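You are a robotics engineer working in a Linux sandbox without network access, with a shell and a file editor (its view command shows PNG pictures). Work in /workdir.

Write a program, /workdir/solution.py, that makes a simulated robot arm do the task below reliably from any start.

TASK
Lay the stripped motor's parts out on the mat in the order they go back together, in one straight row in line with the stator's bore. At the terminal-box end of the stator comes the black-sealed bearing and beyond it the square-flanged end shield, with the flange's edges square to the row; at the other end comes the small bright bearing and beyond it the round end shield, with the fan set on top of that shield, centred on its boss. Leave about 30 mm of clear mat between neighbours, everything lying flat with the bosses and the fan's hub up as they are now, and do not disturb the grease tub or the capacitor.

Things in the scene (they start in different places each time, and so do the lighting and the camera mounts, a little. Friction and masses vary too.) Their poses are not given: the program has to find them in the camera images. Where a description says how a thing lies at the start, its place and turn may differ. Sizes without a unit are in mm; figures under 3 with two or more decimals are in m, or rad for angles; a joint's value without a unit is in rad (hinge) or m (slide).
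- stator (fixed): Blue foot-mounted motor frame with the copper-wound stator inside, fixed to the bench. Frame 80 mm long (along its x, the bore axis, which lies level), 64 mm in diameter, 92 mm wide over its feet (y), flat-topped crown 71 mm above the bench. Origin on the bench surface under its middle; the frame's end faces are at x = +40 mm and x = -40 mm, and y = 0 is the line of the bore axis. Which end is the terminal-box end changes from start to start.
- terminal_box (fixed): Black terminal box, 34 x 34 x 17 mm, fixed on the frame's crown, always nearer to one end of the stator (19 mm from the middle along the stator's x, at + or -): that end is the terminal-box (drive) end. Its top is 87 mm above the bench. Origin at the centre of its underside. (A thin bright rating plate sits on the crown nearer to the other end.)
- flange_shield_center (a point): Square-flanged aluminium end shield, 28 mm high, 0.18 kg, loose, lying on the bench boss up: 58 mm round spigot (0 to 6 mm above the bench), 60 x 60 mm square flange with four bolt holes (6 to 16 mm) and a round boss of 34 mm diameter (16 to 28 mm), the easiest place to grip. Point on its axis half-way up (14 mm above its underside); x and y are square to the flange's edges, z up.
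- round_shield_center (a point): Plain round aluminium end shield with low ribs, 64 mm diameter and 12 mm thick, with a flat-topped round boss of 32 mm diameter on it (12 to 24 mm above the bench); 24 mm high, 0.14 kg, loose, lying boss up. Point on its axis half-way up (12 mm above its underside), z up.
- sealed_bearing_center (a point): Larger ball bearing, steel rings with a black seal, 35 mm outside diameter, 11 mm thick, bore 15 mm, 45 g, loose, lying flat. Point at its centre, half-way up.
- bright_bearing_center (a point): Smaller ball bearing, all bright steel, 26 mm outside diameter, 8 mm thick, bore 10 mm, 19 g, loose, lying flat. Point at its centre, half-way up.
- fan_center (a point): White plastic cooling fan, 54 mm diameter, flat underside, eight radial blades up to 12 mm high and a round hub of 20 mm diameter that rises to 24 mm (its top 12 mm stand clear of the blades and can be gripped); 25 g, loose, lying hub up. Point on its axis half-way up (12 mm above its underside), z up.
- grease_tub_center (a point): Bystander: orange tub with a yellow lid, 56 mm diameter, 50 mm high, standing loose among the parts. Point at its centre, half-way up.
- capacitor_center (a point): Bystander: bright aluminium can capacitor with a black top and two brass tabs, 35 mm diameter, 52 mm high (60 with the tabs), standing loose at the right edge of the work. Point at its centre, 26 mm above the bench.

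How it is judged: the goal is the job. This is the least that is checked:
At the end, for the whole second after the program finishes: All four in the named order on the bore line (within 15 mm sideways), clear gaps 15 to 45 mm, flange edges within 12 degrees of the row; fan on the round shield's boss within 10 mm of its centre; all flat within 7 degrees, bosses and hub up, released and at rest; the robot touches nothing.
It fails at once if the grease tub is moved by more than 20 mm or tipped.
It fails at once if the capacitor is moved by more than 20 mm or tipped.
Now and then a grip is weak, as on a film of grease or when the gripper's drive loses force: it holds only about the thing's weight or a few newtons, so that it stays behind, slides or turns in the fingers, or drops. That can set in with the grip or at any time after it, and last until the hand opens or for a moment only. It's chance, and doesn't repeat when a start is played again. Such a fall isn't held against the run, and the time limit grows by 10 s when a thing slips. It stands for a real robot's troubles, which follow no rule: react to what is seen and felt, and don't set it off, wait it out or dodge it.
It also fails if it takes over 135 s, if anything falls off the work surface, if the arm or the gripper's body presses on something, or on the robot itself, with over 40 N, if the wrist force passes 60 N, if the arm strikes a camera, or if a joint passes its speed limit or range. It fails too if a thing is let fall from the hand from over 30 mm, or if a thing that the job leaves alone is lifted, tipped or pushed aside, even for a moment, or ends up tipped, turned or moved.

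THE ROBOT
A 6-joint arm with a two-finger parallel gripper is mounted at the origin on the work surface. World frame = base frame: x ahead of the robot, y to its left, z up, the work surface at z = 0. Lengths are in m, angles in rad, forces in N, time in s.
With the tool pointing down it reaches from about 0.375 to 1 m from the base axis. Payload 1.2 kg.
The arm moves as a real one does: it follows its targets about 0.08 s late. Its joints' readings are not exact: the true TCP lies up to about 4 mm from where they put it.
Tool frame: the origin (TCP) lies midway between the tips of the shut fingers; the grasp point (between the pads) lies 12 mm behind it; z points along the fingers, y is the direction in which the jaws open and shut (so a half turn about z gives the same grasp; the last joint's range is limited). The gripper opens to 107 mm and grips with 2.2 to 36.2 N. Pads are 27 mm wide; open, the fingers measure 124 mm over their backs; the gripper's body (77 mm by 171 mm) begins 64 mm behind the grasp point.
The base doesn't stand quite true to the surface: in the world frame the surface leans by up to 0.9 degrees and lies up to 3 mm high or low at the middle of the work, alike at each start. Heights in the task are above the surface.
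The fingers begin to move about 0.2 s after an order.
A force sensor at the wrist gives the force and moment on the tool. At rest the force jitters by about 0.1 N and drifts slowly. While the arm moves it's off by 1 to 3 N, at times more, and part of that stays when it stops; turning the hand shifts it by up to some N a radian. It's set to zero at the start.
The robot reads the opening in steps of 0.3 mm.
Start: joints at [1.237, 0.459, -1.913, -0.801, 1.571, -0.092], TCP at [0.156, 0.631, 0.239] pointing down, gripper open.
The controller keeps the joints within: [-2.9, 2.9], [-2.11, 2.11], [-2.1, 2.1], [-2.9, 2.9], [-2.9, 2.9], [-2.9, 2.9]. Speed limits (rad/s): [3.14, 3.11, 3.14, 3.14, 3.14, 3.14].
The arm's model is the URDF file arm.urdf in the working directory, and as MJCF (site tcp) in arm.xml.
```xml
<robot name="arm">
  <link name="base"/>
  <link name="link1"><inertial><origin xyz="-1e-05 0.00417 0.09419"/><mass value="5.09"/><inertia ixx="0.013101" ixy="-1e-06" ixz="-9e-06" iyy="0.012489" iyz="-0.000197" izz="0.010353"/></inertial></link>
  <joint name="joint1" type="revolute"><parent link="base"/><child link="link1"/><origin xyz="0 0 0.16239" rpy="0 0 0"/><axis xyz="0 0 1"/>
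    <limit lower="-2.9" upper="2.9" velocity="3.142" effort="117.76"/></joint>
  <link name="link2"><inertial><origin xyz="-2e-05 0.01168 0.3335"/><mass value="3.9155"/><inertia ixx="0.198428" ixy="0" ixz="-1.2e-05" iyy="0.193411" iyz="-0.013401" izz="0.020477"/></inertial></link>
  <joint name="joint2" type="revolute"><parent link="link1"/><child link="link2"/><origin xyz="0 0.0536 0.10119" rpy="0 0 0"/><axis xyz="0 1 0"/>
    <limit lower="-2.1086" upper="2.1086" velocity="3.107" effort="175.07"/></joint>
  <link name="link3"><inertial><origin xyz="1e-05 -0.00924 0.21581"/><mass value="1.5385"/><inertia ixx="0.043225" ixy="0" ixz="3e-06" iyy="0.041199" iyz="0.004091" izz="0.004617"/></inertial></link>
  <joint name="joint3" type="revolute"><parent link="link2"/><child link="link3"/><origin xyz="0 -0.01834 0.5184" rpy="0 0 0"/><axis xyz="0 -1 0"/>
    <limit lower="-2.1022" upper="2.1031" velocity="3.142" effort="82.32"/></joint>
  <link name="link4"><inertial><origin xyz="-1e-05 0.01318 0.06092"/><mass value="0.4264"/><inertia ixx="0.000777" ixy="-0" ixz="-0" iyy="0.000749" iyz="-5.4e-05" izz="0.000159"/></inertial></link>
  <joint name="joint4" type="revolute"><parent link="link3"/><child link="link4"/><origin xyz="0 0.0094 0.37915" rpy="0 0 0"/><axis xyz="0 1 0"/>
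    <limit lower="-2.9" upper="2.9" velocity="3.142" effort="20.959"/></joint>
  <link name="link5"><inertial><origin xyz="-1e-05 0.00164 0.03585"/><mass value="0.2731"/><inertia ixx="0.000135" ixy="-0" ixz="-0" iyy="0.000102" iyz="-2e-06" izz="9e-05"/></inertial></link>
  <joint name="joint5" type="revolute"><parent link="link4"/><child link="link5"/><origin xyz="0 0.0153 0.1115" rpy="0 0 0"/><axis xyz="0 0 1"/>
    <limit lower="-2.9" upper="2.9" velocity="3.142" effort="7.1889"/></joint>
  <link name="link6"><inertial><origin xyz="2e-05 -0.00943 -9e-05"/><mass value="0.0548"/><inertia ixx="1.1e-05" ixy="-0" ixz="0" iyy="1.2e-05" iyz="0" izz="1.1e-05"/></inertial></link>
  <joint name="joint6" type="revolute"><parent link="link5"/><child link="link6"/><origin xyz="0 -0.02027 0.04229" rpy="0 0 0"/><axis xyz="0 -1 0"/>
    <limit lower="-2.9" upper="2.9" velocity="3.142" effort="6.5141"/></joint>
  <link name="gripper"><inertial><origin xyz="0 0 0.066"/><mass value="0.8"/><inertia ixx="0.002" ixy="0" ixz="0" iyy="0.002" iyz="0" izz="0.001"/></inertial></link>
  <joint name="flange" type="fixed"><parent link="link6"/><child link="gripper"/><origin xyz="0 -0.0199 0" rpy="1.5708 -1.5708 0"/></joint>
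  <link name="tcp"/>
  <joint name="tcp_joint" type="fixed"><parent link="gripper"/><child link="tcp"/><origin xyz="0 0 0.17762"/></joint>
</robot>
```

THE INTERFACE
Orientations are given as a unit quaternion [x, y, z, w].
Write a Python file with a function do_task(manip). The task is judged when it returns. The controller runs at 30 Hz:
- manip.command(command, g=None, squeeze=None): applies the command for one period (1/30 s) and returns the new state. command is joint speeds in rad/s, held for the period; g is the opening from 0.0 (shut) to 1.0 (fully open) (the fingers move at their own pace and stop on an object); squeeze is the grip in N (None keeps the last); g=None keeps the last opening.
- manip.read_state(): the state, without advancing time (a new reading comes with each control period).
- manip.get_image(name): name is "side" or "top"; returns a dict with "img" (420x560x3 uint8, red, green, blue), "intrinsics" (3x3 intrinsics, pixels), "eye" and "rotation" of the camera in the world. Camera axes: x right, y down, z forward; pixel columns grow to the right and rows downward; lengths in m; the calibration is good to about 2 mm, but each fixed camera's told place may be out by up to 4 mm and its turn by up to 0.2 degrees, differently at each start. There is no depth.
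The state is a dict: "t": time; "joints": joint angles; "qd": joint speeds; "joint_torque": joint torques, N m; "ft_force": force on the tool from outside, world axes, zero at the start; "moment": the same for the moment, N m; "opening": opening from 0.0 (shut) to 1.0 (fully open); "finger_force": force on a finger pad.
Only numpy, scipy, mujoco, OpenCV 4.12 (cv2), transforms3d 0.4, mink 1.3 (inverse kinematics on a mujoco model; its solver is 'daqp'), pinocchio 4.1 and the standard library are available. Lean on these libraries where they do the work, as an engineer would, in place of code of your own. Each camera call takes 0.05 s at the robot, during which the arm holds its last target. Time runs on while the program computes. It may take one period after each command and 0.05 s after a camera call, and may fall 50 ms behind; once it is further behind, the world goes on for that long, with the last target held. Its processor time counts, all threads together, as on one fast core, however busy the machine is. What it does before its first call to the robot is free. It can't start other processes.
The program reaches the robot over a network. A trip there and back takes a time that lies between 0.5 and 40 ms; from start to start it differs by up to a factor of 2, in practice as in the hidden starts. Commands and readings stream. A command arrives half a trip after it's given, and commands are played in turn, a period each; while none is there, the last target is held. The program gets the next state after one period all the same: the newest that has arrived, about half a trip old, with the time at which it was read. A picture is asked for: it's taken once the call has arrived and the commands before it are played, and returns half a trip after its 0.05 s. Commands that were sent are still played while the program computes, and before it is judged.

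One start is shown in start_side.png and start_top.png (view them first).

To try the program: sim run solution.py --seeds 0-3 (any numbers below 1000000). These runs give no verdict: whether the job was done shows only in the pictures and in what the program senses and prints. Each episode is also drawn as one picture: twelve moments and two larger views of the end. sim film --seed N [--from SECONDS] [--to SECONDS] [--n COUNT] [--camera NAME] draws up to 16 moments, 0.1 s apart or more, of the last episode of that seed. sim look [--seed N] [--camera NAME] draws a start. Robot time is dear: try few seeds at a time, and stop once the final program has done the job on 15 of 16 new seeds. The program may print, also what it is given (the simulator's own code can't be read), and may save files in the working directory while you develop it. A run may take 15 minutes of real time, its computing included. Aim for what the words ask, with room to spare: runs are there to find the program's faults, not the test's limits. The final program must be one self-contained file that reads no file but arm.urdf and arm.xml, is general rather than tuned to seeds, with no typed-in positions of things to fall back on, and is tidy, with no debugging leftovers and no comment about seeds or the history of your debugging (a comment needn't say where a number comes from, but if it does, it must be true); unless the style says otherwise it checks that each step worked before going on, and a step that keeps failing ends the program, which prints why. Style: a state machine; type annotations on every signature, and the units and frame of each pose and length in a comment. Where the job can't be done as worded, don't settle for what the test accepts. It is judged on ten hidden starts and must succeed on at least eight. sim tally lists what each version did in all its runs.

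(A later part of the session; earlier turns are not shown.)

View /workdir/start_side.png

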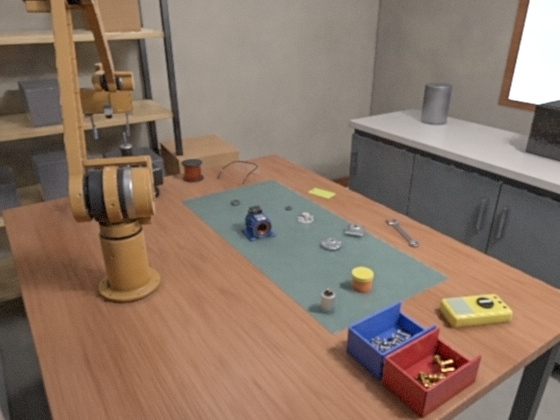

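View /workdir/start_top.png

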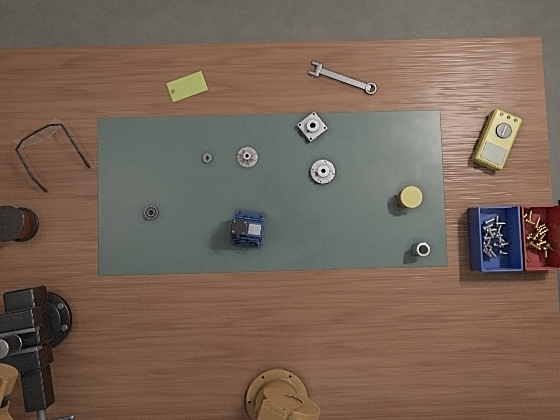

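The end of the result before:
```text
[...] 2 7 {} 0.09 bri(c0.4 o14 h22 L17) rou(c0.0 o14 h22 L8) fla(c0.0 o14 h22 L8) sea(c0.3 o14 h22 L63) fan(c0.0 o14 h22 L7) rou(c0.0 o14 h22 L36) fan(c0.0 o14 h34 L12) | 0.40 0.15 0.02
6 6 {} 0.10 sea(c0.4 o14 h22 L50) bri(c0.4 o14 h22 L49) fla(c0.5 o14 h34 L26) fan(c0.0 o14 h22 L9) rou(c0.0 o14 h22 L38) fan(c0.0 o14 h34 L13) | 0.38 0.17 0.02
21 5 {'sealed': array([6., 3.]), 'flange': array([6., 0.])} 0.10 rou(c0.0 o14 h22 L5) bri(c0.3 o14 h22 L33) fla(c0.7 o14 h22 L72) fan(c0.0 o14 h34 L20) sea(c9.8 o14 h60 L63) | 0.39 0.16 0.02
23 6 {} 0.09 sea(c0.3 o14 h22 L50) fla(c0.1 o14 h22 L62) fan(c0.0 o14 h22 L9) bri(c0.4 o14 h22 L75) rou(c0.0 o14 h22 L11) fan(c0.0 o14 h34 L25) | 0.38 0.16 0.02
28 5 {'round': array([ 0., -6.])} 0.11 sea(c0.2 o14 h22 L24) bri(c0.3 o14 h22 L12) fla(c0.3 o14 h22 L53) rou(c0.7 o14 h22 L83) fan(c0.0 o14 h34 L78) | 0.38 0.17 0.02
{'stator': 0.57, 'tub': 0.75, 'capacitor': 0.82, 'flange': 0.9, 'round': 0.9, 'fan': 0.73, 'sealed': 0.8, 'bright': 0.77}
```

```bash
cd /workdir; sed -n '335,560p' solution.py; awk 'length>120{print FILENAME": "FNR" "length}' solution.py; python -m pyflakes solution.py 2>&1 | head; sim run solution.py --seeds 1001,1050,1116,1079
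```

```text
    def __init__(self, centre: Array, size: int, spread: tuple[float, float, float, float]) -> None:
        """`spread`: prior deviation of the value at the centre (m), its slopes, and its curvature in y (1/m)."""
        self.centre, self.size = centre, size
        self.mean = np.zeros(4 * size)
        self.covariance = np.diag(np.tile(spread, size) ** 2)

    def basis(self, xy: Array) -> Array:
        """The matrix that turns the coefficients into the value at xy (m)."""
        x, y = xy - self.centre
        return np.kron(np.eye(self.size), [1.0, x, y, y * y])

    def at(self, xy: Array) -> Array:
        """The value (m) at xy (m)."""
        return self.basis(xy) @ self.mean

    def doubt(self, xy: Array) -> float:
        """The value's largest standard deviation (m) at xy (m)."""
        basis = self.basis(xy)
        return math.sqrt(np.linalg.eigvalsh(basis @ self.covariance @ basis.T).max())

    def observe(self, rows: Array, values: Array, noise: float) -> None:
        """Take in rows @ coefficients = values +- noise (m), unless that is far from what is expected."""
        surprise = values - rows @ self.mean
        weight = np.linalg.inv(rows @ self.covariance @ rows.T + noise ** 2 * np.eye(len(rows)))
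        if surprise @ weight @ surprise < 16:
            gain = self.covariance @ rows.T @ weight
            self.mean = self.mean + gain @ surprise
            self.covariance = self.covariance - gain @ rows @ self.covariance


# ---------------------------------------------------------------------------------- planning

REACH = (0.37, 0.715)  # m from the base axis, within which the folded wrist points straight down
ROOMY = 0.020          # m, clearance beyond which more is worth nothing
TIGHT = 0.004          # m, the least clearance that a grasp or a set-down may have
CRAMPED = 3.0          # a move's cost above which it is worth clearing other parts away first
CARRY_HEIGHT = 0.022   # m, under a carried part when it passes over nothing
ROW_TOLERANCE = 0.006  # m, in a gap or off the bore line, beyond which a part is moved again
FAN_TOLERANCE = 0.004  # m, between the axes of the fan and the boss
SKEW_TOLERANCE = math.radians(5)
RELEASE_PLAY = 0.006   # m, between each pad and the part once it is let go
MAX_EASING = 0.006     # m, by which a gap or the line may be given up to keep clear of a bystander
MAX_DEVIATION = 0.010  # m, of easing and error together


def outline(name: str, pose: Pose) -> Array:
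    """Points that fill a thing from above: x, y and the height of its top there (m, seen frame)."""
    shape = SHAPES[name]
    if name == "stator":  # the frame with its feet, and the terminal box with its cable gland
        patches = [(lattice(0.041, 0.046, 0.005), 0.073), (lattice(0.017, 0.028, 0.005) + (0.019, 0.0), shape.top)]
    elif name == "flange":
        patches = [(lattice(0.030, 0.030, 0.005), shape.top)]
    else:
        square = lattice(shape.radius, shape.radius, 0.005)
        patches = [(square * shape.radius / np.maximum(np.linalg.norm(square, axis=1), shape.radius)[:, None],
                    shape.top)]
    return np.vstack([np.column_stack([pose.xy + xy @ rot2(pose.yaw).T, np.full(len(xy), pose.base + top)])
                      for xy, top in patches])


def room_for(name: str, pose: Pose, obstacles: Array) -> float:
    """The clearance (m) of a part at a pose from outline points."""
    return float(cKDTree(obstacles[:, :2]).query(outline(name, pose)[:, :2])[0].min())


def hand_clearance(obstacles: Array, xy: Array, tips: float, opening: float, yaws: Array) -> Array:
    """Clearance (m, at most ROOMY) from outline points of the hand at xy (m, seen frame), for each yaw (rad).

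    `tips` is the fingertips' height and `opening` the gap between the pads (m).
    """
    near = obstacles[np.linalg.norm(obstacles[:, :2] - xy, axis=1) < 0.13]
    dx, dy = (near[:, :2] - xy).T
    cos, sin = np.cos(yaws)[:, None], np.sin(yaws)[:, None]
    x, y = cos * dx + sin * dy, cos * dy - sin * dx
    clearance = np.full(len(yaws), ROOMY)
    blocks = (  # centre x, half sizes in x and y, underside (m, hand frame)
        (0.0, 0.0135, opening / 2 + 0.0085, 0.0),  # fingers
        (0.0, 0.021, opening / 2 + 0.028, 0.078),  # their carriers
        (0.0, 0.024, 0.086, 0.091),                # body
        (-0.040, 0.020, 0.025, 0.075))             # camera on the body's side
    for centre, half_x, half_y, under in blocks:
        across = np.hypot(np.maximum(np.abs(x - centre) - half_x, 0), np.maximum(np.abs(y) - half_y, 0))
        clearance = np.minimum(clearance, np.maximum(across, tips + under - near[:, 2]).min(axis=1, initial=ROOMY))
    return clearance


def crowding(clearance: Any) -> Any:
    """The cost of a clearance, or of an array of them (m)."""
    return 10 * (1 - np.minimum(clearance, ROOMY) / ROOMY) ** 2


def spacing(name: str) -> float:
    """The step in x (m, row frame) from the inner neighbour's middle to a part's that leaves GAP between them."""
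    return ROW_END[name] * (SHAPES[INNER[name]].length / 2 + GAP + SHAPES[name].length / 2)


def row_pose(stator: Pose, place: Array) -> Pose:
    """The pose (seen frame) on the mat, square to the row, at a place (m, row frame)."""
    return Pose(stator.xy + rot2(stator.yaw) @ place, stator.yaw)


def ease_row(scene: Scene) -> dict[str, Array]:
    """For each part of the row, how far (m, row frame) to depart from its spacing and from the bore line.

    That is nothing unless a bystander stands close. Where one stands in the way, the job ends.
    """
    stator, easing = scene["stator"], {}
    bystanders = np.vstack([outline(name, scene[name]) for name in BYSTANDERS])
    fixtures = np.vstack([bystanders, outline("stator", stator)])

    @cache
    def room(name: str, x: float, y: float) -> float:
        """The clearance (m) of a part, and of the hand that lets it go, at a place (m, row frame)."""
        pose, shape = row_pose(stator, np.array([x, y])), SHAPES[name]
        hand = hand_clearance(fixtures, pose.xy, shape.grip_height, shape.grip_width + 2 * RELEASE_PLAY,
                              Arm.free_yaws(pose.xy))
        return min(room_for(name, pose, bystanders), hand.max())

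    shifts = lattice(MAX_EASING, MAX_EASING, MAX_EASING / 2)
    for outer in ("flange", "round"):
        inner, options = INNER[outer], []
        for first, second in product(shifts, shifts):
            rooms = (room(inner, spacing(inner) + first[0], first[1]),
                     room(outer, spacing(inner) + spacing(outer) + round(first[0] + second[0], 4), second[1]))
            if min(rooms) >= TIGHT:
                options.append((crowding(np.array(rooms)).sum() + 120 * np.abs([first, second]).sum(), first, second))
        if not options:
            raise TaskError(f"the grease tub or the capacitor stands where '{inner}' and '{outer}' belong; "
                            "the row cannot be laid out without disturbing it")
        easing[inner], easing[outer] = min(options, key=lambda option: option[0])[1:]
    return easing


@dataclass(frozen=True)
class Move:
    """One part's move; the poses are in the seen frame."""
    name: str
    start: Pose
    goal: Pose
    pick_yaw: float   # rad, of the hand
    place_yaw: float  # rad, of the hand
    opening: float    # m, between the pads on the way down to the part
    cost: float


class Planner:
    """Judges one scene (seen frame) and plans the next move in it."""

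    def __init__(self, scene: Scene, mat: Array, easing: dict[str, Array], accepted: set[str]) -> None:
        """`mat` holds its corners (m, seen frame); the `accepted` parts are allowed a slightly larger error."""
        self.scene, self.easing, self.accepted = scene, easing, accepted
        self.low, self.high = mat.min(axis=0), mat.max(axis=0)  # m, seen frame
        self.outlines = {name: outline(name, pose) for name, pose in scene.items()}
        # Whatever stands on the bench beyond the mat is taken for a fence.
        half = (self.high - self.low) / 2 + 0.05
        fence = lattice(*half, 0.01)
        fence = fence[np.any(np.abs(fence) > half - 0.001, axis=1)] + (self.low + self.high) / 2
        self.outlines["fence"] = np.column_stack([fence, np.full(len(fence), 0.075)])

    def obstacles(self, *ignored: str) -> Array:
        """The outline points of everything but the named things."""
        return np.vstack([points for name, points in self.outlines.items() if name not in ignored])

    def in_row(self, name: str) -> Array:
        """A thing's place (m, row frame)."""
        stator = self.scene["stator"]
        return rot2(-stator.yaw) @ (self.scene[name].xy - stator.xy)

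    def slot(self, name: str) -> Array:
        """The place (m, row frame) on the bore line that leaves GAP to the inner neighbour, placed or yet to be."""
        inner = INNER[name]
        origin = self.in_row(inner) if inner == "stator" or self.placed(inner) else self.slot(inner) + self.easing[inner]
        return np.array([origin[0] + spacing(name), 0.0])

    def skew(self) -> float:
        """The angle (rad) between the flange's edges and the row."""
        return wrap(self.scene["flange"].yaw - self.scene["stator"].yaw, math.pi / 2)

    def fan_offset(self) -> float:
        """The distance (m) between the axes of the fan and the round shield."""
        return float(np.linalg.norm(self.scene["fan"].xy - self.scene["round"].xy))

    def placed(self, name: str) -> bool:
        """Whether a part lies where it should."""
        leeway = 1.5 if name in self.accepted else 1.0
        if name == "fan":
            return (self.scene["fan"].base == SHAPES["round"].top and self.fan_offset() < leeway * FAN_TOLERANCE
                    and self.placed("round"))
        if name == "flange" and abs(self.skew()) > leeway * SKEW_TOLERANCE:
            return False
        deviation = self.in_row(name) - self.slot(name)
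        return (np.abs(deviation - self.easing[name]).max() < leeway * ROW_TOLERANCE
                and np.abs(deviation).max() < MAX_DEVIATION)

    def goal(self, name: str) -> Pose:
        """Where a part belongs."""
        if name == "fan":
            return Pose(self.scene["round"].xy, base=SHAPES["round"].top)
        return row_pose(self.scene["stator"], self.slot(name) + self.easing[name])

    def plan(self, name: str, goal: Pose) -> Move | None:
        """The move to a goal with the roomiest hand yaws and the least turn, or None if there is no room."""
        shape, start = SHAPES[name], self.scene[name]
        if name == "round" and self.scene["fan"].base > 0:
            return None
        around_start = self.obstacles(name, "round") if start.base else self.obstacles(name)
        around_goal = self.obstacles(name, "round") if goal.base else self.obstacles(name)
        room = room_for(name, goal, around_goal)
        if room < TIGHT:
            return None
        picks = Arm.free_yaws(start.xy)
        if name == "flange":  # only turns that bring its edges square to the goal
            turns = wrap(goal.yaw - start.yaw, math.pi / 2) + np.arange(-2, 3) * math.pi / 2
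        else:
            turns = np.arange(-24, 25) * Arm.YAW_STEP
        places, index = np.unique(np.round(picks[:, None] + turns, 6), return_inverse=True)
        place_room = hand_clearance(around_goal, goal.xy, goal.base + shape.grip_height,
                                    shape.grip_width + 2 * RELEASE_PLAY, places)
        usable = (place_room >= TIGHT) & (np.abs(places - Arm.middle_yaw(goal.xy)) <= Arm.YAW_RANGE)
        place_cost = np.where(usable, crowding(place_room), np.inf)[index.reshape(len(picks), -1)]
        best = None
        for play, play_cost in ((0.014, 0.0), (0.010, 0.7), (0.007, 2.5)):  # m on each side of the part
            opening = shape.grip_width + 2 * play
            pick_room = hand_clearance(around_start, start.xy, start.base + shape.grip_height, opening, picks)
            pick_cost = np.where(pick_room >= TIGHT, crowding(pick_room), np.inf)
            pick_cost += 0.15 * np.abs(picks - Arm.middle_yaw(start.xy)) + play_cost + crowding(room)
solution.py: 506 121
solution.py: 627 122
seed 1001: ran (1.77 s, 0.31 s of it while the program computed)
  peaks (forces smoothed over 0.04 s; joint_speed as a share of its limit): {'wrist_N': 0.01, 'joint_speed': 0.0}
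  printed:
    stopped: the grease tub or the capacitor stands where 'sealed' and 'flange' belong; the row cannot be laid out without disturbing it
seed 1050: ran (61.7 s, 0.36 s of it while the program computed)
  peaks (forces smoothed over 0.04 s; joint_speed as a share of its limit): {'wrist_N': 10.93, 'joint_speed': 0.69}
  printed:
       2.6 s  moving 'sealed' from [ 0.42  -0.281] to [0.597 0.054]
      14.6 s  moving 'bright' from [ 0.621 -0.304] to [ 0.571 -0.109]
      25.1 s  moving 'round' from [0.506 0.336] to [ 0.559 -0.182]
      38.3 s  moving 'fan' from [0.557 0.134] to [ 0.557 -0.18 ]
      47.7 s  moving 'flange' from [ 0.661 -0.156] to [0.609 0.125]
      60.2 s  'sealed': gap 24.7 mm, -4.0 mm off the bore line
      60.2 s  'flange': gap 23.9 mm, +0.0 mm off the bore line
      60.2 s  'bright': gap 29.0 mm, +0.9 mm off the bore line
      60.2 s  'round': gap 28.2 mm, +2.7 mm off the bore line
      60.2 s  done: flange -0.5 degrees to the row, fan 1.6 mm from the boss's centre
seed 1116: ran (69.27 s, 0.37 s of it while the program computed)
  peaks (forces smoothed over 0.04 s; joint_speed as a share of its limit): {'wrist_N': 8.62, 'joint_speed': 0.69}
  printed:
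       2.6 s  moving 'sealed' from [0.641 0.111] to [0.58  0.083]
      12.5 s  moving 'flange' from [ 0.429 -0.344] to [0.567 0.159]
      25.4 s  moving 'fan' from [ 0.608 -0.182] to [ 0.524 -0.191]
      34.3 s  moving 'round' from [0.638 0.211] to [ 0.624 -0.165]
      46.6 s  moving 'bright' from [0.517 0.262] to [ 0.611 -0.091]
      59.9 s  moving 'fan' from [ 0.523 -0.191] to [ 0.625 -0.165]
      67.8 s  'sealed': gap 29.9 mm, -2.9 mm off the bore line
      67.8 s  'flange': gap 27.7 mm, +1.0 mm off the bore line
      67.8 s  'bright': gap 35.5 mm, -0.2 mm off the bore line
      67.8 s  'round': gap 30.4 mm, +0.2 mm off the bore line
      67.8 s  done: flange +0.9 degrees to the row, fan 1.1 mm from the boss's centre
seed 1079: ran (58.58 s, 0.33 s of it while the program computed)
  peaks (forces smoothed over 0.04 s; joint_speed as a share of its limit): {'wrist_N': 8.64, 'joint_speed': 0.69}
  printed:
       2.6 s  moving 'sealed' from [ 0.586 -0.207] to [0.584 0.145]
      16.5 s  moving 'flange' from [0.538 0.207] to [0.589 0.223]
      24.8 s  moving 'bright' from [ 0.67  -0.031] to [ 0.576 -0.031]
      35.0 s  moving 'round' from [ 0.661 -0.162] to [ 0.573 -0.111]
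      43.7 s  moving 'fan' from [0.376 0.408] to [ 0.574 -0.111]
      57.1 s  'sealed': gap 31.0 mm, -0.1 mm off the bore line
      57.1 s  'flange': gap 29.0 mm, -0.9 mm off the bore line
      57.1 s  'bright': gap 34.8 mm, -1.8 mm off the bore line
      57.1 s  'round': gap 34.3 mm, -7.2 mm off the bore line
      57.1 s  done: flange -0.0 degrees to the row, fan 2.6 mm from the boss's centre
seed 1050 drawn, picture: /workdir/pics/film_65_1050.png
seed 1079 drawn, picture: /workdir/pics/film_65_1079.png
seed 1116 drawn, picture: /workdir/pics/film_65_1116.png
4 run
```

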